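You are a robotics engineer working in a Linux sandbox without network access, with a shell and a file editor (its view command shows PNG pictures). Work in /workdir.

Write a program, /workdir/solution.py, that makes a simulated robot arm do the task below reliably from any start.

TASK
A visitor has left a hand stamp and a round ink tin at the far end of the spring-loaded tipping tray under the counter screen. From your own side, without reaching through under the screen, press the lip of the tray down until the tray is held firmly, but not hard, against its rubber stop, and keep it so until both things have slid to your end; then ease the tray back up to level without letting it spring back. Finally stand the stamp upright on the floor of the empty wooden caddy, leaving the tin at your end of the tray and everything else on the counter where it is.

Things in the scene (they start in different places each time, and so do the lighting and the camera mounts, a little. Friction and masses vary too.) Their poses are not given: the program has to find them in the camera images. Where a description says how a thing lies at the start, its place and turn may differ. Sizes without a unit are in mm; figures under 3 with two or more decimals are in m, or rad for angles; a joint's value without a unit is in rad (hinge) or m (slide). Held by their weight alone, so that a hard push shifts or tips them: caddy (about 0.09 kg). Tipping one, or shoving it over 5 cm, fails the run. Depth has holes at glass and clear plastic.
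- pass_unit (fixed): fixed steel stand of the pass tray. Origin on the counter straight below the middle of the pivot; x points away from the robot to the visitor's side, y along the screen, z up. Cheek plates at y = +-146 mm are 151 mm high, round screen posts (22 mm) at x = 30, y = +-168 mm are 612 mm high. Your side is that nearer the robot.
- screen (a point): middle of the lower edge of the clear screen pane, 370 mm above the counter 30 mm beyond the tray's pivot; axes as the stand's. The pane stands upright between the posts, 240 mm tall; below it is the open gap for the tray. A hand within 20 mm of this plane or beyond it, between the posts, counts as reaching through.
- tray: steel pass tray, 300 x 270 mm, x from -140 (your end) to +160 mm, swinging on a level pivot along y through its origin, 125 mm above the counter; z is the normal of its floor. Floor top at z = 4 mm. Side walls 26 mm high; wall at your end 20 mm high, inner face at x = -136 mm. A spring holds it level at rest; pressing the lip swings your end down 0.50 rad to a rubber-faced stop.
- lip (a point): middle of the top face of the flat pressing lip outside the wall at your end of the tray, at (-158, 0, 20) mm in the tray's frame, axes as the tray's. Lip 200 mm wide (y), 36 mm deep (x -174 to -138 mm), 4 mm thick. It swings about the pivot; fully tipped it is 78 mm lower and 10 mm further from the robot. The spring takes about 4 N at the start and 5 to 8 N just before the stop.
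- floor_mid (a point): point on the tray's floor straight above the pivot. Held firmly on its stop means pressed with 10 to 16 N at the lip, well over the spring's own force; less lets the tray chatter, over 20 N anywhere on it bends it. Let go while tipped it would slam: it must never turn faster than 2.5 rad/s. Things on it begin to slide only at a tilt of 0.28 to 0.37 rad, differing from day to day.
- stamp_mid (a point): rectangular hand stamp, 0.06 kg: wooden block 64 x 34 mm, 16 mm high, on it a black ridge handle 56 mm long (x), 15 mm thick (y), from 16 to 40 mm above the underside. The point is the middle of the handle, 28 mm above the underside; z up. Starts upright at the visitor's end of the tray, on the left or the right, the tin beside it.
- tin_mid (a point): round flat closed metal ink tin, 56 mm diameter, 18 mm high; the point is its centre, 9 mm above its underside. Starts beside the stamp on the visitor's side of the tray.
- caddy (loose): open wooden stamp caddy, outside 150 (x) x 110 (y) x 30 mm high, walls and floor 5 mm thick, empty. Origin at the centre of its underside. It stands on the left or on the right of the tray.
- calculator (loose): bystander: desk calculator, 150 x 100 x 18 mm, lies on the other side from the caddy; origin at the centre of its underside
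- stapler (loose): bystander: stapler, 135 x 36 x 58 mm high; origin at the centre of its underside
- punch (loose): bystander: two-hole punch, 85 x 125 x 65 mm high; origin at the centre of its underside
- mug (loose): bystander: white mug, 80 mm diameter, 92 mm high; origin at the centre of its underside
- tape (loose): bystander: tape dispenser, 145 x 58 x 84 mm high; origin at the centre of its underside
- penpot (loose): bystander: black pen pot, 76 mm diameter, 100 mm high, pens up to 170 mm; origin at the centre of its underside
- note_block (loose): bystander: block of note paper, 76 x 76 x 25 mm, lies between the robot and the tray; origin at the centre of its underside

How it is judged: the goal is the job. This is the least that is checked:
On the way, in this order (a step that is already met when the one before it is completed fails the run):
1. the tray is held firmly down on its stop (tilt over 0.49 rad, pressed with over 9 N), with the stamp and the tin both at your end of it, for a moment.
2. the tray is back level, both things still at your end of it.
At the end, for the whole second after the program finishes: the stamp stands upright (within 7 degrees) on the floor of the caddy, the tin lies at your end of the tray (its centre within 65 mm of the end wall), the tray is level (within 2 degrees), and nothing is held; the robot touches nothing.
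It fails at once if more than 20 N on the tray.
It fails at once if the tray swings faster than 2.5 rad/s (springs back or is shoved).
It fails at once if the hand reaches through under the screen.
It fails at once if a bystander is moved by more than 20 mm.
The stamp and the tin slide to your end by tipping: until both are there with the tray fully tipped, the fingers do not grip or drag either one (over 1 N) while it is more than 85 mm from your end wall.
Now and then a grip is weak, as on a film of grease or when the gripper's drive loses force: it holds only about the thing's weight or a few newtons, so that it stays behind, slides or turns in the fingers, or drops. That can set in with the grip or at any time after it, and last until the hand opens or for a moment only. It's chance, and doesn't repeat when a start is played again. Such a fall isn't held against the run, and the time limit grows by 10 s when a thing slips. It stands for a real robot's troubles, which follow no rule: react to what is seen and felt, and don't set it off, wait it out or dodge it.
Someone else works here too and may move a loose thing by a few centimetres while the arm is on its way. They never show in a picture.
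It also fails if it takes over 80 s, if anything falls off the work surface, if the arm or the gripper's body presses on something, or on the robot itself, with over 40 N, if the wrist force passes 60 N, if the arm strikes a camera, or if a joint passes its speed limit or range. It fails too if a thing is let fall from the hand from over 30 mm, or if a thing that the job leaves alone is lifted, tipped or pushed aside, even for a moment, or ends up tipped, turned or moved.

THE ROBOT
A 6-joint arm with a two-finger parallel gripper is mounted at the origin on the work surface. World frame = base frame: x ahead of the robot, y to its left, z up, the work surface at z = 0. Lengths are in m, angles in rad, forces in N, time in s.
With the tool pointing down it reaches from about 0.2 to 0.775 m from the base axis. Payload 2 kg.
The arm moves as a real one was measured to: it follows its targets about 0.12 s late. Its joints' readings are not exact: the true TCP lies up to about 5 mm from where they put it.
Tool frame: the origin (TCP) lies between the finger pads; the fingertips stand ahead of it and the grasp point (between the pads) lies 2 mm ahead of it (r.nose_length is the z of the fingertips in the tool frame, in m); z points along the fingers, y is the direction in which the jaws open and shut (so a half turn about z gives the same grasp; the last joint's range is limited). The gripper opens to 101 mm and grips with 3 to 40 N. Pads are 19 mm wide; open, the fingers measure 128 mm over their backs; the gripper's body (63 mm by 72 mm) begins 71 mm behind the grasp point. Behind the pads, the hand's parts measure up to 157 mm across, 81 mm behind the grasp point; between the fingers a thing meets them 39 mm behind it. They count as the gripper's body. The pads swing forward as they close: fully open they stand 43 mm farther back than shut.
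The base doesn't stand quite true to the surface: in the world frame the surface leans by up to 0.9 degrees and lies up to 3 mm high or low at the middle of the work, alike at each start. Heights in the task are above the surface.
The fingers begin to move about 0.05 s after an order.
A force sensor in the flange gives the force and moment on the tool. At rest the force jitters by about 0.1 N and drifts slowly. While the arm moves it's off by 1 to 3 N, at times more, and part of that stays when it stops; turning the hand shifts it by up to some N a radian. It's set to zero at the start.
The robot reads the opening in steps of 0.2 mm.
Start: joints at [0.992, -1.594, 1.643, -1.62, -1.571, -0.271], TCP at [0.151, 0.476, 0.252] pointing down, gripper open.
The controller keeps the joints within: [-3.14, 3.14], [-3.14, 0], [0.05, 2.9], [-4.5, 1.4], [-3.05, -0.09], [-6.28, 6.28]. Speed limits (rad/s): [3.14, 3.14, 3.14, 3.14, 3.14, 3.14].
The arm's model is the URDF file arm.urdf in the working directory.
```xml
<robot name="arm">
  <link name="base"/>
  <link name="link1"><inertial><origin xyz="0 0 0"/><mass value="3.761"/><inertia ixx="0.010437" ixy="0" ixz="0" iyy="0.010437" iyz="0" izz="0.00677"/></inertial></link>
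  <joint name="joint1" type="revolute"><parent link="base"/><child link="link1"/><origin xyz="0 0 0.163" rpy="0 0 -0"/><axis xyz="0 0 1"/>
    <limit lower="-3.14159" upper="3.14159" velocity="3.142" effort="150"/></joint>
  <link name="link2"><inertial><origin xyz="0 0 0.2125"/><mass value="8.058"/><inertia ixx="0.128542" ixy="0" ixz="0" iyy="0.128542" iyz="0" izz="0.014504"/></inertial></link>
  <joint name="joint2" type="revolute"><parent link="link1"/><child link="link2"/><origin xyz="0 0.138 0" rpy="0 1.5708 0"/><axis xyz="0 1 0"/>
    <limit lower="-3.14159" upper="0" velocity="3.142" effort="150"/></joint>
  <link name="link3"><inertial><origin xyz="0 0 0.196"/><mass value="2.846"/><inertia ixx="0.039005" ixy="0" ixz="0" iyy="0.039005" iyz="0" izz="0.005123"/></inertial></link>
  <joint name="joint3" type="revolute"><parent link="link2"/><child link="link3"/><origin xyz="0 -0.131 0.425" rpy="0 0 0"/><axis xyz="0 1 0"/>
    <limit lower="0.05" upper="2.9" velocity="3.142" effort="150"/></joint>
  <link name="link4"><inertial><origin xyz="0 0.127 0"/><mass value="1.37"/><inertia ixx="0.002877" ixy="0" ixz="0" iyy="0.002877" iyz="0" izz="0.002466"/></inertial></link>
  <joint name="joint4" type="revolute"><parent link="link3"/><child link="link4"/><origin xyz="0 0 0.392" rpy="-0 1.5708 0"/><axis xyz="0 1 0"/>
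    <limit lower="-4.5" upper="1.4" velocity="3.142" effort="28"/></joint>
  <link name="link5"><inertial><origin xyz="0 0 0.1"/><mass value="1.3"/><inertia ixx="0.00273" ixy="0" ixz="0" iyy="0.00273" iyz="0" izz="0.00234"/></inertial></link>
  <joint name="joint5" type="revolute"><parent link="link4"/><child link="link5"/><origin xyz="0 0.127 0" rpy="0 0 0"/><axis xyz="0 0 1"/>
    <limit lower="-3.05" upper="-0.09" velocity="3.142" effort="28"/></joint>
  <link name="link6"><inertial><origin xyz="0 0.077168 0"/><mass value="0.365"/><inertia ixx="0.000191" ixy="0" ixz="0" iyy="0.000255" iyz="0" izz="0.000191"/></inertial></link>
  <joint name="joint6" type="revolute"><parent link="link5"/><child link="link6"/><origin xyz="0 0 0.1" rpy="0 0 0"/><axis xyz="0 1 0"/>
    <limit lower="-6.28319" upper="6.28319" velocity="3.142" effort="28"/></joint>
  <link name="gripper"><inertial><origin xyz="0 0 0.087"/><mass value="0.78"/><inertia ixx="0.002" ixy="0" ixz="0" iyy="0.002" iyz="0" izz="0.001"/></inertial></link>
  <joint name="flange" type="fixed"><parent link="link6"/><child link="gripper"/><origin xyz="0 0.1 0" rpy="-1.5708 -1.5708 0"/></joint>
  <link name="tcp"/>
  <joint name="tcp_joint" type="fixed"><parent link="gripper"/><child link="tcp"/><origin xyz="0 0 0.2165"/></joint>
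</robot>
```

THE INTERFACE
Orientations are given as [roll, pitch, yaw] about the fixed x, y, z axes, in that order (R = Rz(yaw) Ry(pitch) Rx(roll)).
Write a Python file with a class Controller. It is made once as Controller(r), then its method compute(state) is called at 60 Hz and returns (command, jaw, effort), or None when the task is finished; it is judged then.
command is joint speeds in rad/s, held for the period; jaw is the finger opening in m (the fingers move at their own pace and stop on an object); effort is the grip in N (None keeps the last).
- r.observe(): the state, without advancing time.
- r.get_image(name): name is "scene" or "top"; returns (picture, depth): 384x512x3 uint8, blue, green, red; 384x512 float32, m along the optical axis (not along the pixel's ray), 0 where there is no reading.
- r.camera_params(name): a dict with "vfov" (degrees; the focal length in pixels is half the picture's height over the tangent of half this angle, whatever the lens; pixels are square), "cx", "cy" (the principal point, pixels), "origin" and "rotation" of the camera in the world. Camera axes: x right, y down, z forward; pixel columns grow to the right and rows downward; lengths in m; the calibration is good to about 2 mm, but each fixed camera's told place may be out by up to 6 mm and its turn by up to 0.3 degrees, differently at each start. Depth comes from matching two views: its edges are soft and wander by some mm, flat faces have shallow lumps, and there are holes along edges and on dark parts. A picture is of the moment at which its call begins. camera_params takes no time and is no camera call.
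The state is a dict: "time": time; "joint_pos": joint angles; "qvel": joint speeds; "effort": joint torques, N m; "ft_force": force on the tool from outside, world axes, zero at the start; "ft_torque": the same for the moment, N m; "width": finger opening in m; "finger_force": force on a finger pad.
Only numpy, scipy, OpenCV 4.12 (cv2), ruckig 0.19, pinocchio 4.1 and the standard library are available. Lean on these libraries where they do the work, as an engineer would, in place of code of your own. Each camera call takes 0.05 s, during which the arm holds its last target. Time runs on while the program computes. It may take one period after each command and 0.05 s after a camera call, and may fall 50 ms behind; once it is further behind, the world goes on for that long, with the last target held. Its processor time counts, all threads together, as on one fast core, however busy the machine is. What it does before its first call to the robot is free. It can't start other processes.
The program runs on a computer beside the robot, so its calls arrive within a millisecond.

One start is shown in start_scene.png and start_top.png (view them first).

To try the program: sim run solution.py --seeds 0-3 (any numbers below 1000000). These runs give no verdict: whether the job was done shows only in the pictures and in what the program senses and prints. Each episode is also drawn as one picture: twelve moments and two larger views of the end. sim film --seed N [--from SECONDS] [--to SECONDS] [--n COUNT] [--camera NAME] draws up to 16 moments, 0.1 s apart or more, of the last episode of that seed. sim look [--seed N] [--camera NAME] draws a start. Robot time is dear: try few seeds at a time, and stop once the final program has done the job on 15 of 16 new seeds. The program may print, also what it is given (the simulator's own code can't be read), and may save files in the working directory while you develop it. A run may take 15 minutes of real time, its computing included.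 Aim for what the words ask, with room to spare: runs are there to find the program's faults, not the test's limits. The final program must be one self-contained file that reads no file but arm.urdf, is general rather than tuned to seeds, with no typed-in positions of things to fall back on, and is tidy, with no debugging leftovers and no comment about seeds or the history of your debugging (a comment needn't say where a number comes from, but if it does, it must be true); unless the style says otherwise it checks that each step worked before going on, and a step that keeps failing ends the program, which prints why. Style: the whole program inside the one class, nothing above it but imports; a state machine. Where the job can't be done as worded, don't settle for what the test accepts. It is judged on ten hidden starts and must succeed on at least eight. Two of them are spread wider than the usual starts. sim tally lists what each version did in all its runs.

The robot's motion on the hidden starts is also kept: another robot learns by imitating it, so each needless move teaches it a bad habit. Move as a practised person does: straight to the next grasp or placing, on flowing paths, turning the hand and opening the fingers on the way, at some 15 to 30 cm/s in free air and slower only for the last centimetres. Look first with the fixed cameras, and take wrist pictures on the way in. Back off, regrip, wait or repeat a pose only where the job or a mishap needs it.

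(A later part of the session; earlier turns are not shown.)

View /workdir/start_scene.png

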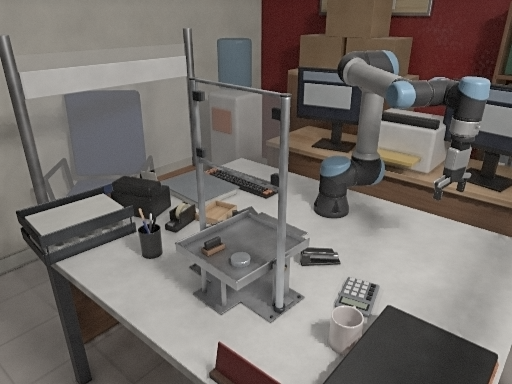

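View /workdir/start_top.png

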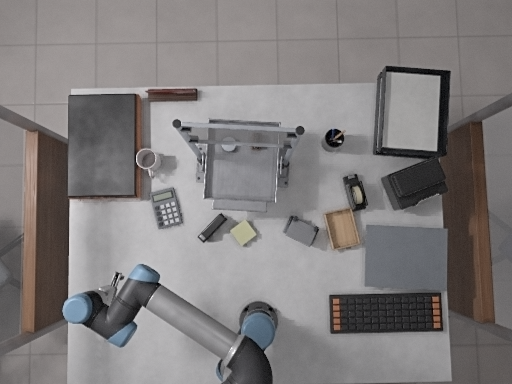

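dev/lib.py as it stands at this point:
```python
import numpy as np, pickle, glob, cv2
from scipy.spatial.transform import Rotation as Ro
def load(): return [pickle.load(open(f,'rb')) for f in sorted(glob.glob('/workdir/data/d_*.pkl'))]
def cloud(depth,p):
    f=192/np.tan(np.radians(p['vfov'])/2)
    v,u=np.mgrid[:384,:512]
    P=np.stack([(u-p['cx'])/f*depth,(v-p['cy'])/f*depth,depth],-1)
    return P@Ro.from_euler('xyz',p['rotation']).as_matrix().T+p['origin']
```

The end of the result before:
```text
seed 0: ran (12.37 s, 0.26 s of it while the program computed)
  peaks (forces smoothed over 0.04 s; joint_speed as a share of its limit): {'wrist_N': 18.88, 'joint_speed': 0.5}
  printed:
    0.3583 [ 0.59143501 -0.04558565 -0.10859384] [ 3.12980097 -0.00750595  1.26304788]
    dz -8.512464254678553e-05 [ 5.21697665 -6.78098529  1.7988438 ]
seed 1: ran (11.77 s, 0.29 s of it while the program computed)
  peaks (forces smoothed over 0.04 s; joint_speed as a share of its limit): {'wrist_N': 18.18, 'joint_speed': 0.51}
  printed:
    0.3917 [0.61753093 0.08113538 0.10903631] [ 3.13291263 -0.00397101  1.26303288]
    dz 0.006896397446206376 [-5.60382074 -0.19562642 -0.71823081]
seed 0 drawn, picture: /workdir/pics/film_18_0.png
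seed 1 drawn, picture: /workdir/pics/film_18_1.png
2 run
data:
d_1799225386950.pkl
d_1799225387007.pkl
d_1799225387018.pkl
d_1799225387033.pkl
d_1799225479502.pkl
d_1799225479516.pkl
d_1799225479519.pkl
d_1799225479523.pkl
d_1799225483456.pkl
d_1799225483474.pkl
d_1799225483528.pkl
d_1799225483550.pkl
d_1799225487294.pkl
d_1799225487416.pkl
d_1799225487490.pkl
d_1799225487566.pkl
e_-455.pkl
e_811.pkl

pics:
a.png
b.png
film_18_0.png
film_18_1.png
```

```bash
cd /workdir/dev; cat > v3.py <<'E'
from lib import *
import sys
np.set_printoptions(precision=1,suppress=True,linewidth=200)
rows=[]
for f in sorted(glob.glob('../data/e_*.pkl')):
    e=pickle.load(open(f,'rb'))
    for i,l in enumerate(e['log']):
        if i%(3 if l[1] in('touch',) else 8)==0: print('%.2f %s %.3f'%l[:3],l[3]*1e3,(l[4]-l[3])*1e3,l[5],'%.1f %.1f'%(l[6]*1e3,l[7]))
    for n,(x0,x1,y0,y1) in (('top',(170,330,100,260)),('scene',(180,340,150,310))):
        rows.append(np.hstack([cv2.resize(p[2][n][0][y0:y1,x0:x1],None,fx=3,fy=3,interpolation=cv2.INTER_CUBIC) for p in e['pics']]))
cv2.imwrite('../pics/a.png',np.vstack(rows))
E
python v3.py
```

View /workdir/pics/a.png

View /workdir/pics/film_18_0.png

```text
0.36 go 0.000 [-496.9  470.2  104.1] [-0.  0. -0.] [ 0.1 -0.6  0. ] 100.8 0.0
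0.49 go 0.000 [-494.9  467.5  104.3] [-1.8  2.6 -0.1] [-0.2  0.5 -0.2] 95.8 0.0
0.62 go 0.000 [-485.6  454.5  104.8] [-8.4 11.5 -0.6] [-1.2  1.  -0.5] 82.8 0.0
0.76 go 0.000 [-467.9  430.1  105.8] [-16.1  22.4  -1. ] [-2.2  0.1  0.6] 64.2 0.0
0.89 go 0.000 [-445.   398.3  107. ] [-21.1  29.7  -1.1] [-0.4  0.1 -1.5] 41.3 0.0
1.02 go 0.000 [-421.5  365.9  108.1] [-21.9  31.1  -0.9] [ 2.5  1.5 -0.2] 23.8 0.0
1.16 go 0.000 [-398.1  333.5  109. ] [-22.   31.3  -0.7] [1.5 0.2 0.1] 6.9 0.0
1.29 go 0.000 [-374.7  301.1  109.7] [-22.   31.3  -0.5] [ 0.8 -1.   0.2] 0.0 0.0
1.43 go 0.000 [-351.2  268.7  110.2] [-22.   31.3  -0.3] [ 2.9 -0.7 -1. ] -0.0 0.0
1.56 go 0.000 [-327.8  236.2  110.4] [-22.1  31.4  -0.1] [ 2.3 -0.6  0.9] -0.0 0.0
1.69 go 0.000 [-304.4  203.8  110.3] [-22.1  31.5   0.2] [ 4.2 -2.3  0.2] -0.0 0.0
1.82 go 0.000 [-280.9  171.4  109.7] [-22.1  31.5   0.7] [ 4.8 -2.3  1.6] -0.0 0.0
1.96 go 0.000 [-257.5  139.   108.4] [-22.1  31.6   1.3] [ 6.3 -4.4  1.2] -0.0 0.0
2.09 go 0.000 [-234.1  106.7  106.1] [-22.1  31.6   2.2] [ 5.7 -4.   1.3] -0.0 0.0
2.23 go 0.000 [-210.8   74.4  102.2] [-22.1  31.5   3.7] [ 4.9 -5.1  2.4] -0.0 0.0
2.36 go 0.000 [-187.7   42.5   95.2] [-21.8  31.2   6.6] [ 5.1 -4.7  1.6] -0.0 0.0
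2.49 go 0.000 [-166.6   13.3   80.3] [-19.9  28.6  14. ] [ 5.  -6.   1.7] -0.0 0.0
2.62 go 0.000 [-157.6    0.9   55.2] [-9.1 13.4 22.9] [ 7.2 -7.6  2.5] -0.0 0.0
2.76 go 0.000 [-157.     0.    39.2] [-1.6  2.2 15.7] [ 7.2 -5.3  0.6] -0.0 0.0
2.91 touch 0.000 [-157.     0.    33.4] [-0.3  0.2  5.5] [ 6.6 -6.5  1.6] -0.0 0.0
2.96 touch 0.000 [-157.     0.    31.9] [-0.2  0.1  4.5] [ 6.1 -5.6  2.2] -0.0 0.0
3.01 touch 0.000 [-157.     0.    30.4] [-0.1  0.   4.1] [ 5.7 -6.3  2.2] -0.0 0.0
3.06 touch 0.000 [-157.     0.    28.9] [-0.  0.  4.] [ 6.5 -5.9  2.1] -0.0 0.0
3.11 touch 0.000 [-157.     0.    27.4] [-0.   0.   3.9] [ 6.6 -5.1  2.1] -0.0 0.0
3.16 touch 0.000 [-157.     0.    25.9] [-0.  -0.   3.9] [ 5.9 -6.1  1.4] -0.0 0.0
3.21 touch 0.000 [-157.     0.    24.4] [ 0.  -0.   3.9] [ 5.9 -6.2  1.8] -0.0 0.0
3.26 touch 0.000 [-157.     0.    22.9] [ 0.  -0.   3.9] [ 6.3 -5.6  2.4] -0.0 0.0
3.31 touch 0.000 [-157.     0.    21.4] [ 0.  -0.   3.9] [ 6.3 -6.2  1.7] -0.0 0.0
3.36 touch 0.000 [-157.     0.    19.9] [ 0.  -0.   3.9] [ 5.8 -6.4  1.9] -0.0 0.0
3.42 press 0.030 [-157.6    0.    17.3] [ 0.7 -0.   4.5] [ 3.4 -5.8  6.1] 0.0 1.9
3.56 press 0.081 [-158.2    0.     8.8] [ 0.8 -0.1  8.1] [ 4.1 -6.1  6.3] 0.0 2.1
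3.69 press 0.141 [-158.4    0.    -1.2] [ 0.5 -0.1  9.7] [ 4.7 -6.   6.3] 0.0 2.1
3.83 press 0.201 [-158.     0.   -11.1] [-0.  -0.1 10. ] [ 5.7 -6.   6.7] 0.0 2.2
3.96 press 0.261 [-156.9    0.   -21. ] [-0.6 -0.1 10. ] [ 5.6 -5.5  6.9] 0.0 2.4
4.09 press 0.321 [-155.3    0.   -30.5] [-1.  -0.1  9.6] [ 5.7 -5.8  7.3] 0.0 2.5
4.22 press 0.380 [-153.5   -0.   -39.1] [-1.3 -0.1  8.9] [ 5.6 -6.5  8.4] 0.0 3.0
4.36 press 0.418 [-152.     0.   -44.7] [-1.  -0.1  6.2] [ 5.2 -5.9  7.6] 0.0 3.1
4.49 press 0.440 [-151.    -0.   -47.9] [-0.4 -0.2  4. ] [ 5.7 -5.7  8.5] 0.0 3.1
4.62 press 0.453 [-150.5    0.   -49.7] [-0.  -0.2  2.6] [ 5.5 -6.3  8.9] 0.0 3.2
4.76 press 0.460 [-150.1   -0.   -50.7] [ 0.2 -0.2  1.8] [ 5.5 -6.1  8.8] 0.0 3.3
4.89 press 0.465 [-149.9    0.   -51.5] [ 0.3 -0.2  1.5] [ 5.6 -5.9  8.9] 0.0 3.3
5.03 press 0.471 [-149.6   -0.   -52.3] [ 0.4 -0.2  1.5] [ 5.1 -5.9  8.9] 0.0 3.3
5.16 press 0.476 [-149.4   -0.   -53. ] [ 0.4 -0.2  1.5] [ 4.8 -6.4  8.9] 0.0 3.3
5.29 press 0.481 [-149.1    0.   -53.8] [ 0.4 -0.2  1.4] [ 5.3 -6.2  9.6] 0.0 3.3
5.42 press 0.487 [-148.8   -0.   -54.5] [ 0.4 -0.2  1.4] [ 5.3 -6.2  9.3] 0.0 3.4
5.56 press 0.492 [-148.5    0.   -55.3] [ 0.4 -0.2  1.5] [ 5.6 -6.1  9.6] 0.0 3.4
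5.69 press 0.497 [-148.3    0.   -56. ] [ 0.4 -0.2  1.5] [ 5.3 -6.2  9.5] 0.0 3.4
5.83 press 0.503 [-148.    -0.   -56.8] [ 0.4 -0.2  1.5] [ 5.4 -6.1  9.3] 0.0 3.4
5.96 press 0.508 [-147.7    0.   -57.5] [ 0.4 -0.2  1.5] [ 5.4 -5.8  9.2] 0.0 3.4
6.09 press 0.513 [-147.4    0.   -58.3] [ 0.4 -0.2  1.5] [ 5.6 -5.9  9.3] 0.0 3.4
6.22 press 0.519 [-147.1    0.   -59. ] [ 0.4 -0.2  1.5] [ 3.6 -6.  11.5] 0.0 4.9
6.36 hold 0.519 [-147.1    0.   -59. ] [ 0.6 -0.2  1.1] [-1.5 -5.1 17.9] 0.0 8.9
6.49 hold 0.519 [-147.1    0.   -59. ] [ 0.7 -0.2  1. ] [-2.2 -4.8 18.7] 0.0 9.4
6.62 hold 0.518 [-147.2    0.   -58.9] [ 0.7 -0.2  0.8] [-2.7 -4.8 18.9] 0.0 9.4
6.76 hold 0.515 [-147.3    0.   -58.6] [ 0.8 -0.2  0.7] [ 0.1 -5.1 16. ] 0.0 7.4
6.89 hold 0.515 [-147.3   -0.   -58.6] [ 0.7 -0.2  0.8] [ 1.9 -5.8 13.6] 0.0 5.9
7.03 hold 0.516 [-147.3    0.   -58.6] [ 0.6 -0.2  0.8] [ 1.3 -5.5 13.4] 0.0 6.3
7.16 hold 0.516 [-147.3    0.   -58.6] [ 0.6 -0.2  0.8] [ 0.8 -5.3 14.2] 0.0 6.6
7.29 hold 0.516 [-147.3    0.   -58.6] [ 0.6 -0.2  0.8] [ 0.6 -5.1 13.6] 0.0 6.4
7.42 hold 0.516 [-147.3    0.   -58.6] [ 0.6 -0.2  0.8] [ 0.8 -5.5 13.5] 0.0 6.4
7.56 hold 0.516 [-147.3   -0.   -58.6] [ 0.6 -0.2  0.8] [ 0.9 -5.7 14.1] 0.0 6.5
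7.69 hold 0.516 [-147.3    0.   -58.6] [ 0.6 -0.2  0.8] [ 1.4 -5.1 13.8] 0.0 6.4
7.92 up 0.505 [-147.8    0.   -57.2] [ 1.1 -0.2 -0.6] [ 2.1 -5.5 12.7] 0.0 5.6
8.06 up 0.463 [-150.     0.   -51.2] [ 2.4 -0.2 -4.7] [ 6.6 -6.   7.2] 0.0 2.6
8.19 up 0.398 [-152.8   -0.   -41.7] [ 3.1 -0.2 -8.1] [ 6.1 -5.9  7.4] 0.0 2.5
8.32 up 0.331 [-155.1   -0.   -32. ] [ 2.6 -0.2 -8.8] [ 5.7 -7.6  7. ] 0.0 2.4
8.46 up 0.264 [-156.8    0.   -21.5] [ 2.2 -0.1 -9.6] [ 5.7 -6.   6.2] -0.0 2.1
8.59 up 0.198 [-158.     0.   -10.5] [  1.6  -0.1 -10.1] [ 6.1 -6.2  4.6] -0.0 1.7
8.72 up 0.131 [-158.4    0.     0.5] [  0.8  -0.1 -10.3] [ 6.4 -5.8  5.2] -0.0 1.6
8.86 up 0.064 [-158.1   -0.    11.6] [ -0.1  -0.1 -10.4] [ 4.7 -6.   3.7] -0.0 1.4
8.99 up 0.001 [-157.     0.    22.1] [ -0.9  -0.  -10. ] [ 3.9 -6.2  5. ] -0.0 1.3
9.12 up -0.036 [-156.1    0.    28.2] [-0.8 -0.  -6.1] [ 4.1 -5.5  5.1] 0.0 1.2
9.26 free -0.052 [-155.6    0.    30.7] [-0.4 -0.  -2.7] [ 5.9 -6.   2.2] -0.0 0.0
9.39 free -0.052 [-155.6    0.    30.7] [-0.  -0.  -0.3] [ 5.8 -5.5  1.8] -0.0 0.0
9.53 free -0.052 [-155.6    0.    30.7] [ 0. -0. -0.] [ 6.3 -5.9  1.3] -0.0 0.0
9.66 free -0.052 [-155.6    0.    30.7] [ 0.  0. -0.] [ 6.2 -6.2  1.4] -0.0 0.0
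9.89 free -0.052 [-155.6    0.    30.9] [ 0.  -0.  -0.1] [ 5.9 -6.3  1.4] -0.0 0.0
10.03 free -0.052 [-155.6   -0.    36.8] [-0.1  0.  -5.5] [ 5.8 -5.6  0.2] 13.4 0.0
10.16 free -0.052 [-151.7    0.    55.5] [ -4.    0.1 -17.1] [ 4.4 -5.1 -0.2] 30.5 0.0
10.29 free -0.052 [-132.1    0.    71.4] [-17.7  -0.  -14.6] [ 4.2 -6.3  1.7] 44.8 0.0
10.43 free -0.052 [-111.5    0.    71.5] [-18.6  -0.4  -0.7] [ 7.8 -5.8  1.7] 45.0 0.0
10.56 free -0.052 [-104.3    0.    70.1] [-7.7 -0.2  0.9] [ 7.4 -5.8  0.2] 45.0 0.0
10.69 free -0.052 [-104.    0.   70.] [-1.2 -0.  -0.1] [ 6.7 -5.8  0.3] 45.0 0.0
10.82 free -0.052 [-104.    0.   70.] [-0.1 -0.  -0.1] [ 5.8 -6.2  0. ] 45.0 0.0
10.96 free -0.052 [-104.    0.   70.] [-0.  0. -0.] [ 5.8 -5.8 -0.1] 45.0 0.0
0.39 go 0.000 [-422.5  443.7  111.2] [-0.  0. -0.] [-0.1 -0.1 -0.1] 100.8 0.0
0.53 go 0.000 [-420.8  440.8  111.2] [-1.6  2.7 -0.1] [0.1 0.4 0.1] 95.8 0.0
0.66 go 0.000 [-412.6  427.1  111.6] [-7.4 12.2 -0.4] [ 0.1  1.1 -0.5] 82.8 0.0
0.79 go 0.000 [-397.1  401.2  112.3] [-14.1  23.7  -0.7] [-0.6  1.5 -0. ] 64.2 0.0
0.93 go 0.000 [-377.   367.6  113.1] [-18.5  31.4  -0.7] [-1.2  1.2 -1.2] 41.3 0.0
1.06 go 0.000 [-356.4  333.2  113.7] [-19.2  33.   -0.5] [-1.7 -0.4  0.5] 23.8 0.0
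1.19 go 0.000 [-335.9  298.9  114.1] [-19.3  33.1  -0.2] [-1.6 -0.1 -0.9] 6.9 0.0
1.32 go 0.000 [-315.3  264.6  114.2] [-19.3  33.2   0. ] [-1.2  0.2  0.5] 0.0 0.0
1.46 go 0.000 [-294.8  230.3  114. ] [-19.3  33.2   0.3] [-1.3  1.  -1.1] -0.0 0.0
1.59 go 0.000 [-274.3  196.   113.4] [-19.3  33.2   0.7] [-3.9  1.5 -1.2] -0.0 0.0
1.73 go 0.000 [-253.7  161.6  112.2] [-19.3  33.3   1.2] [-4.9 -0.5 -0.5] -0.0 0.0
1.86 go 0.000 [-233.2  127.4  110.1] [-19.3  33.3   2. ] [-4.6  0.6  2.3] -0.0 0.0
1.99 go 0.000 [-212.8   93.2  106.8] [-19.3  33.3   3.2] [-5.3  0.5 -0.8] -0.0 0.0
2.12 go 0.000 [-192.4   59.2  101.1] [-19.2  33.1   5.4] [-5.9  1.7 -0.5] -0.0 0.0
2.26 go 0.000 [-172.7   26.3   90.1] [-18.5  32.1  10.4] [-4.4  1.4 -0.5] -0.0 0.0
2.39 go 0.000 [-159.2    3.7   67.1] [-12.8  22.5  21.3] [-4.8  0.2  0.9] -0.0 0.0
2.52 go 0.000 [-157.1    0.1   44.9] [-3.1  5.6 20.9] [-5.3  0.2 -0.2] -0.0 0.0
2.66 go 0.000 [-157.     0.    35.7] [-0.5  0.7  9.8] [-5.6 -0.  -0.8] -0.0 0.0
2.74 touch 0.000 [-157.     0.    33.4] [-0.2  0.2  5.3] [-6.  -0.2 -1. ] -0.0 0.0
2.79 touch 0.000 [-157.     0.    31.9] [-0.2  0.1  4.3] [-5.8  0.6 -0.7] -0.0 0.0
2.84 touch 0.000 [-157.     0.    30.4] [-0.1  0.   4. ] [-5.7  0.5 -0.7] -0.0 0.0
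2.89 touch 0.000 [-157.     0.    28.9] [-0.   0.   3.9] [-6.1  0.4 -0.4] -0.0 0.0
2.94 touch 0.000 [-157.     0.    27.4] [-0.   0.   3.9] [-6.5  0.4 -0.5] -0.0 0.0
2.99 touch 0.000 [-157.     0.    25.9] [ 0.  -0.   3.9] [-6.2  0.2 -0.8] -0.0 0.0
3.06 press 0.040 [-157.8    0.    22.7] [ 0.8 -0.   5.2] [-8.6  0.4  3.7] 0.0 2.1
3.19 press 0.096 [-158.4   -0.    13.3] [ 0.8 -0.1  8.8] [-7.8  0.3  3.3] 0.0 2.2
3.33 press 0.156 [-158.4    0.     3.3] [ 0.3 -0.1  9.8] [-8.   0.7  3.7] 0.0 2.3
3.46 press 0.216 [-157.8   -0.    -6.6] [-0.3 -0.1  9.9] [-7.6 -0.2  4.5] 0.0 2.5
3.59 press 0.276 [-156.6    0.   -16.5] [-0.8 -0.1  9.9] [-7.5  0.3  3.3] 0.0 2.6
3.73 press 0.336 [-154.9    0.   -25.8] [-1.2 -0.2  9.3] [-7.   0.1  3.8] 0.0 2.8
3.86 press 0.391 [-153.    -0.   -33.8] [-1.4 -0.2  8.2] [-8.5 -0.2  5. ] 0.0 3.3
3.99 press 0.425 [-151.7    0.   -38.7] [-1.  -0.2  5.4] [-8.8 -0.5  5.3] 0.0 3.3
4.12 press 0.444 [-150.9    0.   -41.4] [-0.5 -0.3  3.4] [-7.9 -1.1  5.5] 0.0 3.4
4.26 press 0.455 [-150.4   -0.   -43. ] [-0.1 -0.3  2.2] [-7.8 -1.3  5.9] 0.0 3.5
4.39 press 0.461 [-150.1    0.   -43.9] [ 0.1 -0.3  1.6] [-8.3 -0.8  6. ] 0.0 3.5
4.53 press 0.467 [-149.8   -0.   -44.7] [ 0.2 -0.3  1.4] [-7.5 -0.8  5.9] 0.0 3.5
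4.66 press 0.472 [-149.5    0.   -45.5] [ 0.2 -0.3  1.3] [-8.  -1.2  5.8] 0.0 3.6
4.79 press 0.477 [-149.3    0.   -46.2] [ 0.2 -0.3  1.3] [-8.2 -0.7  6.5] 0.0 3.6
4.92 press 0.483 [-149.   -0.  -47.] [ 0.2 -0.3  1.3] [-8.1 -0.9  6.3] 0.0 3.6
5.06 press 0.488 [-148.7   -0.   -47.7] [ 0.2 -0.3  1.3] [-8.  -0.9  6.8] 0.0 3.6
5.19 press 0.493 [-148.5    0.   -48.5] [ 0.2 -0.3  1.3] [-8.1 -1.   7. ] 0.0 3.6
5.33 press 0.499 [-148.2    0.   -49.2] [ 0.2 -0.3  1.3] [-8.2 -1.   6.8] 0.0 3.6
5.46 press 0.504 [-147.9    0.   -50. ] [ 0.2 -0.3  1.3] [-7.9 -1.1  6.4] 0.0 3.6
5.59 press 0.509 [-147.6    0.   -50.8] [ 0.2 -0.3  1.3] [-7.7 -0.9  6.2] 0.0 3.5
5.72 hold 0.511 [-147.5   -0.   -51. ] [ 0.4 -0.4  1. ] [-13.6  -0.5  13.2] 0.0 7.8
5.86 hold 0.511 [-147.5   -0.   -51. ] [ 0.4 -0.4  0.9] [-15.3  -0.4  14.8] 0.0 9.1
5.99 hold 0.511 [-147.5   -0.   -51. ] [ 0.5 -0.3  0.9] [-15.6  -0.   14.7] 0.0 8.8
6.12 hold 0.509 [-147.7    0.   -50.7] [ 0.6 -0.3  0.6] [-13.8  -0.1  13.4] 0.0 8.1
6.26 hold 0.508 [-147.7    0.   -50.6] [ 0.5 -0.3  0.7] [-11.9  -0.2  10.3] 0.0 6.2
6.39 hold 0.509 [-147.7   -0.   -50.7] [ 0.5 -0.3  0.8] [-11.3  -0.6  10.1] 0.0 5.8
6.53 hold 0.509 [-147.7    0.   -50.7] [ 0.5 -0.3  0.8] [-11.5  -0.9  10.5] 0.0 6.3
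6.66 hold 0.509 [-147.7    0.   -50.7] [ 0.5 -0.3  0.8] [-12.1  -0.5  10.7] 0.0 6.4
6.79 hold 0.509 [-147.7    0.   -50.7] [ 0.5 -0.3  0.8] [-11.3  -0.6  10.6] 0.0 6.3
6.92 hold 0.509 [-147.7   -0.   -50.7] [ 0.5 -0.3  0.8] [-11.6  -0.4  10.6] 0.0 6.2
7.06 hold 0.509 [-147.7    0.   -50.7] [ 0.5 -0.3  0.8] [-11.9  -0.2  10.7] 0.0 6.4
7.29 up 0.506 [-147.8   -0.   -50.2] [ 0.6 -0.3  0.3] [-11.5  -0.7  10.7] 0.0 6.2
7.42 up 0.476 [-149.4   -0.   -46. ] [ 1.8 -0.3 -3.2] [-6.9 -1.2  4.5] -0.0 2.6
7.56 up 0.416 [-152.1   -0.   -37.4] [ 2.9 -0.3 -7.3] [-6.1 -1.3  3.8] -0.0 2.5
7.69 up 0.349 [-154.5   -0.   -27.6] [ 2.7 -0.3 -8.8] [-6.8 -1.1  3.3] -0.0 2.4
7.83 up 0.282 [-156.4   -0.   -17.5] [ 2.2 -0.2 -9.3] [-7.   0.6  4. ] -0.0 2.2
7.96 up 0.216 [-157.8    0.    -6.5] [  1.7  -0.2 -10.1] [-5.4  0.2  2.4] 0.0 1.7
8.09 up 0.149 [-158.4    0.     4.5] [  1.   -0.1 -10.3] [-6.2  0.4  2.1] 0.0 1.5
8.22 up 0.082 [-158.3   -0.    15.6] [  0.2  -0.1 -10.4] [-6.7  0.8  1.4] 0.0 1.4
8.36 up 0.016 [-157.3    0.    26.6] [ -0.6   0.  -10.4] [-7.2  0.6  0.9] -0.0 1.2
8.49 up -0.028 [-156.3    0.    33.9] [-0.9  0.  -7.2] [-6.9  1.2  0.9] 0.0 1.1
8.62 up -0.049 [-155.7    0.    37.3] [-0.5 -0.  -3.6] [-5.4  0.5 -0.9] -0.0 0.0
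8.76 free -0.051 [-155.6   -0.    37.6] [-0.1 -0.  -0.6] [-5.5  0.5 -0.9] -0.0 0.0
8.89 free -0.051 [-155.6   -0.    37.6] [ 0. -0. -0.] [-5.7  0.1 -1. ] -0.0 0.0
9.03 free -0.051 [-155.6   -0.    37.6] [-0.  0. -0.] [-5.7  0.5 -1.2] -0.0 0.0
9.16 free -0.051 [-155.6    0.    37.6] [ 0.  0. -0.] [-5.8  0.5 -1. ] -0.0 0.0
9.39 free -0.051 [-155.7   -0.    41. ] [-0.   0.  -3.2] [-6.   0.6 -1.5] 9.3 0.0
9.53 free -0.051 [-153.6    0.    56.8] [ -2.2   0.1 -14.4] [-7.2  0.5 -2.4] 26.2 0.0
9.66 free -0.051 [-136.7   -0.    74.3] [-15.6   0.  -16.1] [-8.3 -0.4 -1. ] 43.2 0.0
9.79 free -0.051 [-114.2   -0.    73.2] [-19.9  -0.4   0.2] [-4.6 -0.7  2.6] 45.0 0.0
9.93 free -0.051 [-104.7    0.    70.3] [-9.6 -0.2  2.5] [-3.9  0.4 -0.1] 45.0 0.0
10.06 free -0.051 [-104.   -0.   70.] [-1.8 -0.   0.2] [-4.1  0.6  0.1] 45.0 0.0
10.19 free -0.051 [-104.   -0.   70.] [-0.2 -0.  -0.1] [-4.6  0.6  0.1] 45.0 0.0
10.32 free -0.051 [-104.   -0.   70.] [-0.  0. -0.] [-4.9  0.3  0.3] 45.0 0.0
```

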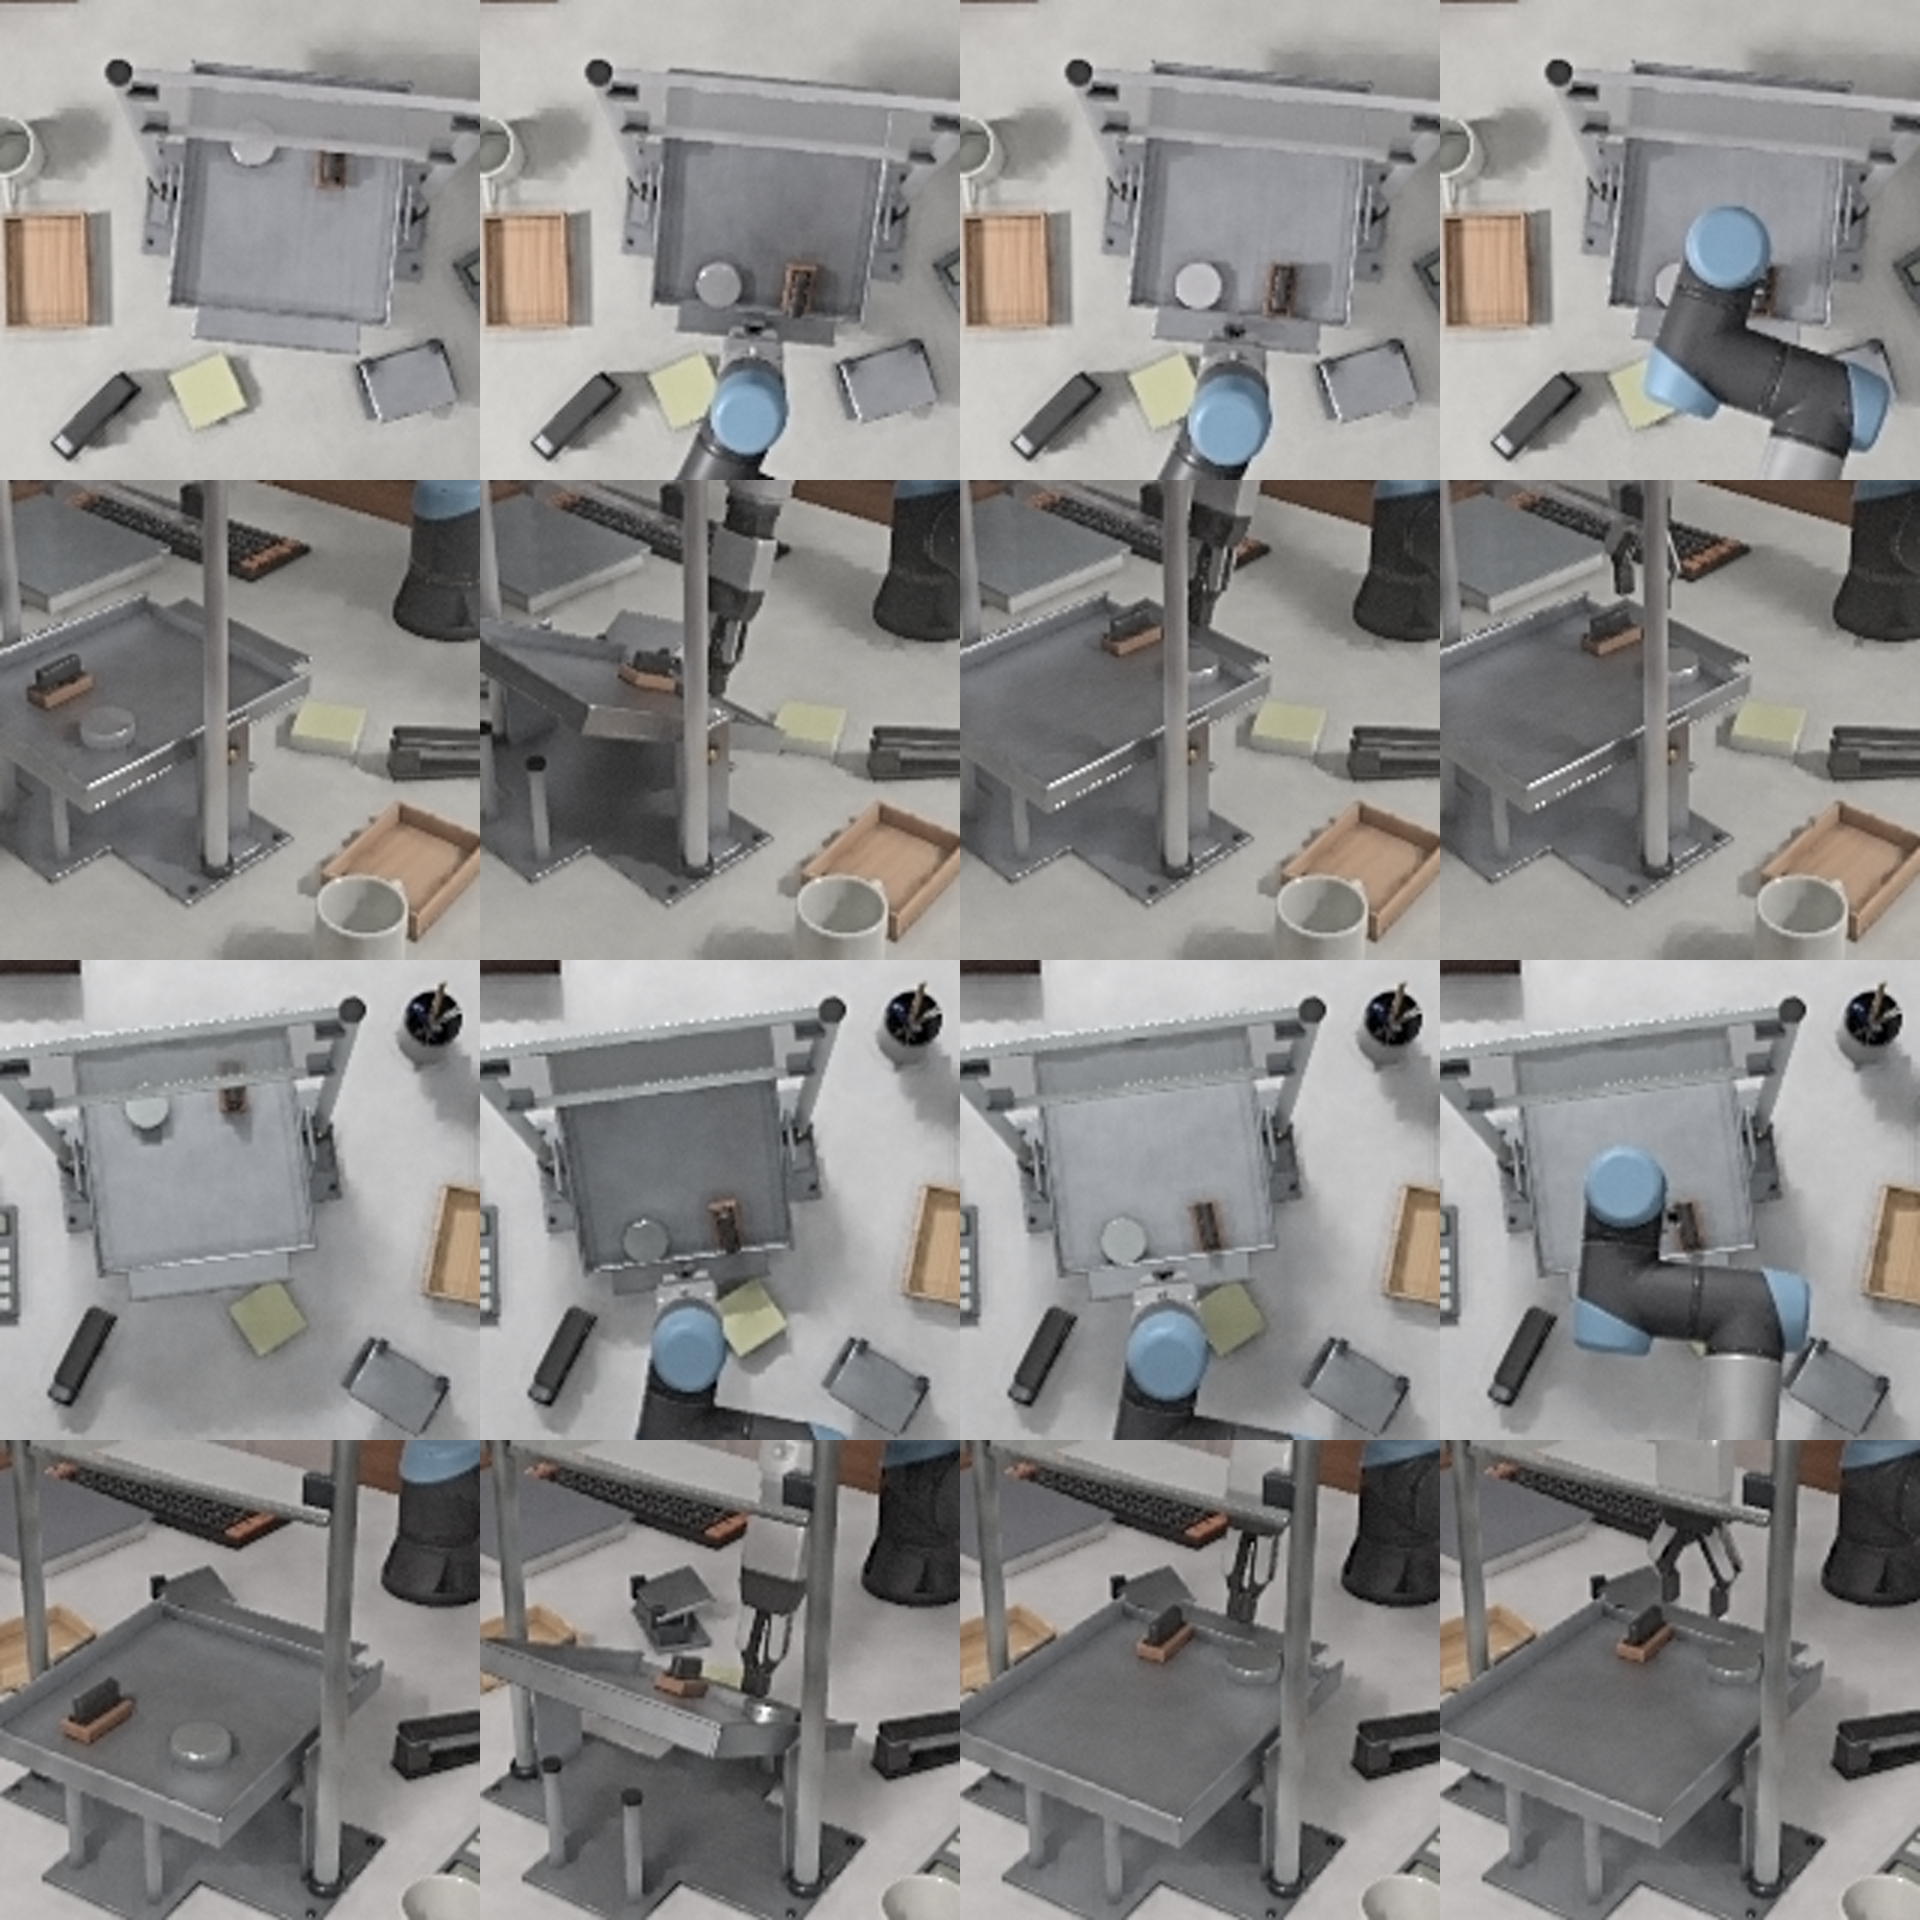

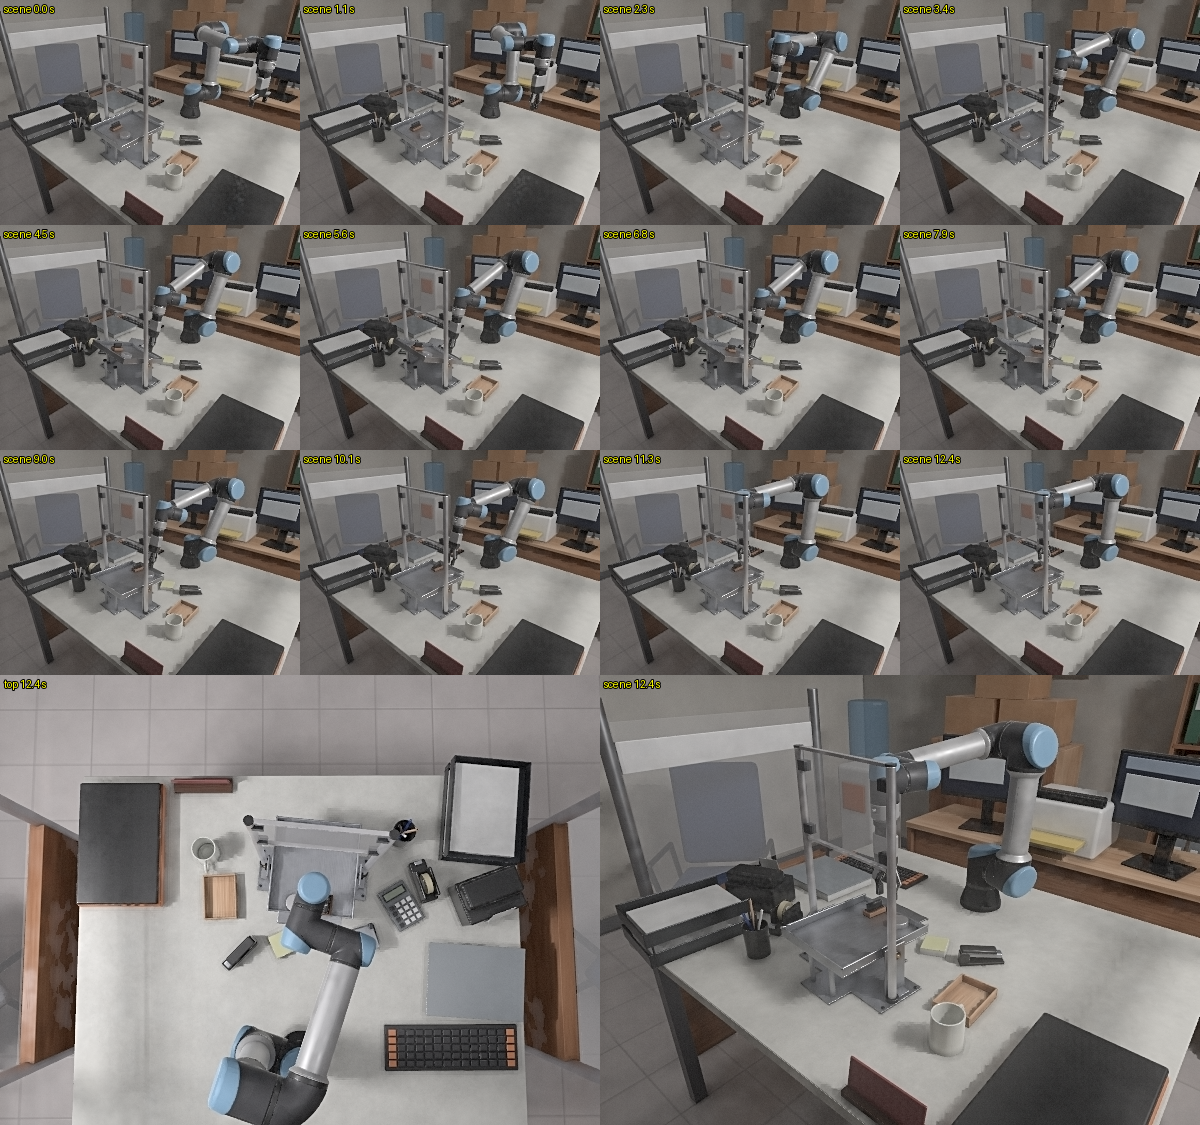

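```bash
cd /workdir/dev; cat > t2.py <<'E'
from lib import *
from scipy.optimize import least_squares
np.set_printoptions(precision=3,suppress=True,linewidth=200)
for f in sorted(glob.glob('../data/e_*.pkl')):
    e=pickle.load(open(f,'rb'));L=e['log'];n=sum(l[1]=='go' for l in L)+10
    t=np.array([l[0] for l in L]);ref=np.array([l[3] for l in L]);me=np.array([l[4] for l in L])
    def sim(p,n):
        tt=np.arange(t[0],t[n-1]+.01,.001);from scipy.signal import lfilter
        out=[]
        for k in range(3):
            u=np.interp(tt-p[0],t+1/60,ref[:,k])-ref[0,k]
            for tau in p[1:]:
                a=np.exp(-.001/tau);u=lfilter([1-a],[1,-a],u)
            out.append(np.interp(t[:n],tt,u)+ref[0,k])
        return np.array(out).T
    for p0 in ([.05,.05],[.03,.05,.03]):
        r=least_squares(lambda p:(sim(p,n)-me[:n]).ravel()*1e3,p0,bounds=(1e-4,1));print(r.x,r.fun.std())
    S=sim(r.x,len(L));i0=[l[1] for l in L].index('hold')
    for i in range(i0-8,i0+45,2):print(L[i][1],'%.3f ref %.2f lag %.2f meas %.2f'%(t[i],ref[i,2]*1e3,S[i,2]*1e3,me[i,2]*1e3),L[i][5],'%.2f'%(2*L[i][7]))
    i0=[l[1] for l in L].index('press')
    for i in range(i0-5,i0+6):print(L[i][1],'%.3f ref %.2f lag %.2f meas %.2f'%(t[i],ref[i,2]*1e3,S[i,2]*1e3,me[i,2]*1e3),L[i][5],'%.2f'%(2*L[i][7]))
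E
python t2.py
```

```text
[0.049 0.063] 0.19636230876049177
[0.039 0.061 0.013] 0.1959741101390224
press 6.108 ref -58.39 lag -57.67 meas -56.94 [ 5.355 -5.905  9.659] 6.82
press 6.142 ref -58.58 lag -57.86 meas -57.11 [ 5.31  -5.786  9.504] 6.82
press 6.175 ref -58.77 lag -58.05 meas -57.30 [ 5.359 -5.833  9.611] 6.82
press 6.208 ref -58.95 lag -58.23 meas -57.48 [ 4.665 -5.94  10.539] 8.32
hold 6.242 ref -59.05 lag -58.42 meas -57.64 [ 2.523 -5.206 12.687] 11.14
hold 6.275 ref -59.05 lag -58.61 meas -57.78 [ 1.006 -5.37  15.156] 13.89
hold 6.308 ref -59.05 lag -58.78 meas -57.90 [-0.667 -5.281 16.458] 16.06
hold 6.342 ref -59.05 lag -58.89 meas -57.97 [-1.131 -5.091 17.562] 17.41
hold 6.375 ref -59.05 lag -58.96 meas -58.01 [-1.553 -4.77  17.928] 18.16
hold 6.408 ref -59.05 lag -58.99 meas -58.04 [-2.03  -4.835 18.56 ] 18.55
hold 6.442 ref -59.05 lag -59.02 meas -58.04 [-2.463 -4.75  18.664] 18.74
hold 6.475 ref -59.05 lag -59.03 meas -58.05 [-2.603 -4.407 19.246] 18.83
hold 6.508 ref -59.05 lag -59.04 meas -58.05 [-2.625 -5.08  18.917] 18.86
hold 6.542 ref -59.05 lag -59.04 meas -58.06 [-2.477 -4.698 18.949] 18.86
hold 6.575 ref -59.05 lag -59.04 meas -58.06 [-2.467 -4.865 18.702] 18.85
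hold 6.608 ref -58.94 lag -59.04 meas -58.06 [-2.224 -4.495 18.545] 18.83
hold 6.642 ref -58.83 lag -59.04 meas -58.05 [-1.985 -4.976 18.821] 18.52
hold 6.675 ref -58.73 lag -59.02 meas -58.03 [-1.701 -4.798 18.226] 17.71
hold 6.708 ref -58.65 lag -58.96 meas -57.98 [-1.238 -4.839 16.966] 16.70
hold 6.742 ref -58.60 lag -58.88 meas -57.93 [-0.294 -4.849 16.225] 15.48
hold 6.775 ref -58.57 lag -58.80 meas -57.88 [ 0.553 -5.408 15.318] 14.29
hold 6.808 ref -58.56 lag -58.73 meas -57.82 [ 1.37  -5.583 14.319] 13.25
hold 6.842 ref -58.56 lag -58.67 meas -57.77 [ 1.569 -5.261 13.668] 12.41
hold 6.875 ref -58.58 lag -58.62 meas -57.74 [ 2.002 -5.704 13.257] 11.83
hold 6.908 ref -58.59 lag -58.60 meas -57.75 [ 1.801 -5.39  13.053] 11.64
hold 6.942 ref -58.62 lag -58.58 meas -57.73 [ 2.145 -5.435 12.927] 11.56
hold 6.975 ref -58.64 lag -58.58 meas -57.76 [ 1.081 -5.475 13.316] 12.23
touch 3.325 ref 20.86 lag 24.71 meas 24.72 [ 6.376 -6.246  2.044] 0.00
touch 3.342 ref 20.36 lag 24.21 meas 24.23 [ 6.025 -6.221  2.019] 0.00
touch 3.358 ref 19.86 lag 23.71 meas 23.72 [ 5.764 -6.41   1.9  ] 0.00
touch 3.375 ref 19.36 lag 23.21 meas 23.23 [ 5.707 -6.423  1.944] 0.00
touch 3.392 ref 18.86 lag 22.71 meas 22.73 [ 5.688 -6.035  3.011] 0.93
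press 3.408 ref 18.06 lag 22.21 meas 22.28 [ 3.586 -6.201  6.981] 4.55
press 3.425 ref 17.34 lag 21.71 meas 21.86 [ 3.414 -5.766  6.058] 3.83
press 3.442 ref 16.54 lag 21.21 meas 21.36 [ 3.051 -5.549  6.428] 4.04
press 3.458 ref 15.66 lag 20.70 meas 20.82 [ 2.835 -5.247  6.615] 4.00
press 3.475 ref 14.70 lag 20.16 meas 20.30 [ 3.171 -5.354  6.431] 4.05
press 3.492 ref 13.65 lag 19.57 meas 19.75 [ 3.135 -5.083  6.34 ] 4.06
[0.05  0.062] 0.18988904217045147
[0.037 0.06  0.015] 0.18907041798327498
press 5.525 ref -50.38 lag -49.65 meas -49.04 [-7.609 -1.228  6.52 ] 7.07
press 5.558 ref -50.56 lag -49.84 meas -49.23 [-7.406 -1.157  6.469] 7.04
press 5.592 ref -50.75 lag -50.03 meas -49.42 [-7.727 -0.857  6.213] 7.00
press 5.625 ref -50.94 lag -50.22 meas -49.60 [-8.311 -0.836  6.793] 7.65
hold 5.658 ref -51.03 lag -50.40 meas -49.76 [-10.61   -0.704   9.579] 10.80
hold 5.692 ref -51.03 lag -50.59 meas -49.90 [-12.235  -0.846  11.459] 13.54
hold 5.725 ref -51.03 lag -50.76 meas -50.02 [-13.64   -0.489  13.202] 15.68
hold 5.758 ref -51.03 lag -50.88 meas -50.09 [-14.571  -0.233  13.989] 16.97
hold 5.792 ref -51.03 lag -50.94 meas -50.13 [-15.122  -0.58   14.446] 17.67
hold 5.825 ref -51.03 lag -50.98 meas -50.15 [-15.133  -0.9    15.223] 18.01
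hold 5.858 ref -51.03 lag -51.00 meas -50.16 [-15.275  -0.438  14.763] 18.16
hold 5.892 ref -51.03 lag -51.02 meas -50.17 [-15.675  -0.232  14.874] 18.21
hold 5.925 ref -51.03 lag -51.02 meas -50.17 [-15.55   -0.338  14.838] 18.21
hold 5.958 ref -51.03 lag -51.03 meas -50.17 [-15.133  -0.089  15.08 ] 18.03
hold 5.992 ref -51.03 lag -51.03 meas -50.18 [-15.607  -0.044  14.654] 17.70
hold 6.025 ref -50.94 lag -51.03 meas -50.17 [-15.438  -0.209  14.452] 17.90
hold 6.058 ref -50.84 lag -51.03 meas -50.17 [-15.161  -0.348  14.395] 17.65
hold 6.092 ref -50.76 lag -51.01 meas -50.14 [-14.615   0.044  13.98 ] 17.03
hold 6.125 ref -50.69 lag -50.96 meas -50.10 [-13.756  -0.072  13.422] 16.19
hold 6.158 ref -50.64 lag -50.89 meas -50.06 [-13.027  -0.346  12.544] 15.10
hold 6.192 ref -50.61 lag -50.82 meas -50.00 [-12.628  -0.354  11.598] 14.07
hold 6.225 ref -50.59 lag -50.75 meas -49.95 [-11.896  -0.184  11.171] 13.15
hold 6.258 ref -50.59 lag -50.70 meas -49.92 [-11.903  -0.228  10.329] 12.44
hold 6.292 ref -50.60 lag -50.65 meas -49.89 [-11.343  -0.275  10.103] 11.95
hold 6.325 ref -50.62 lag -50.63 meas -49.87 [-11.002  -0.572   9.926] 11.66
hold 6.358 ref -50.64 lag -50.61 meas -49.86 [-10.905  -0.459   9.735] 11.54
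hold 6.392 ref -50.65 lag -50.61 meas -49.86 [-11.283  -0.588  10.088] 11.62
touch 2.925 ref 27.86 lag 31.78 meas 31.75 [-6.296  0.443 -0.597] 0.00
touch 2.942 ref 27.36 lag 31.26 meas 31.24 [-6.526  0.406 -0.49 ] 0.00
touch 2.958 ref 26.86 lag 30.75 meas 30.74 [-6.627  0.325 -0.465] 0.00
touch 2.975 ref 26.36 lag 30.24 meas 30.24 [-6.523  0.491 -0.933] 0.00
touch 2.992 ref 25.86 lag 29.73 meas 29.75 [-6.202  0.213 -0.791] 0.00
press 3.008 ref 25.06 lag 29.23 meas 29.26 [-7.166  0.682  3.122] 4.34
press 3.025 ref 24.34 lag 28.72 meas 28.86 [-8.02   0.106  4.183] 4.20
press 3.042 ref 23.54 lag 28.22 meas 28.42 [-8.662  0.437  3.391] 4.27
press 3.058 ref 22.66 lag 27.71 meas 27.89 [-8.598  0.374  3.705] 4.27
press 3.075 ref 21.70 lag 27.17 meas 27.35 [-8.96   0.61   3.756] 4.31
press 3.092 ref 20.65 lag 26.58 meas 26.77 [-8.78   1.129  3.279] 4.30
```

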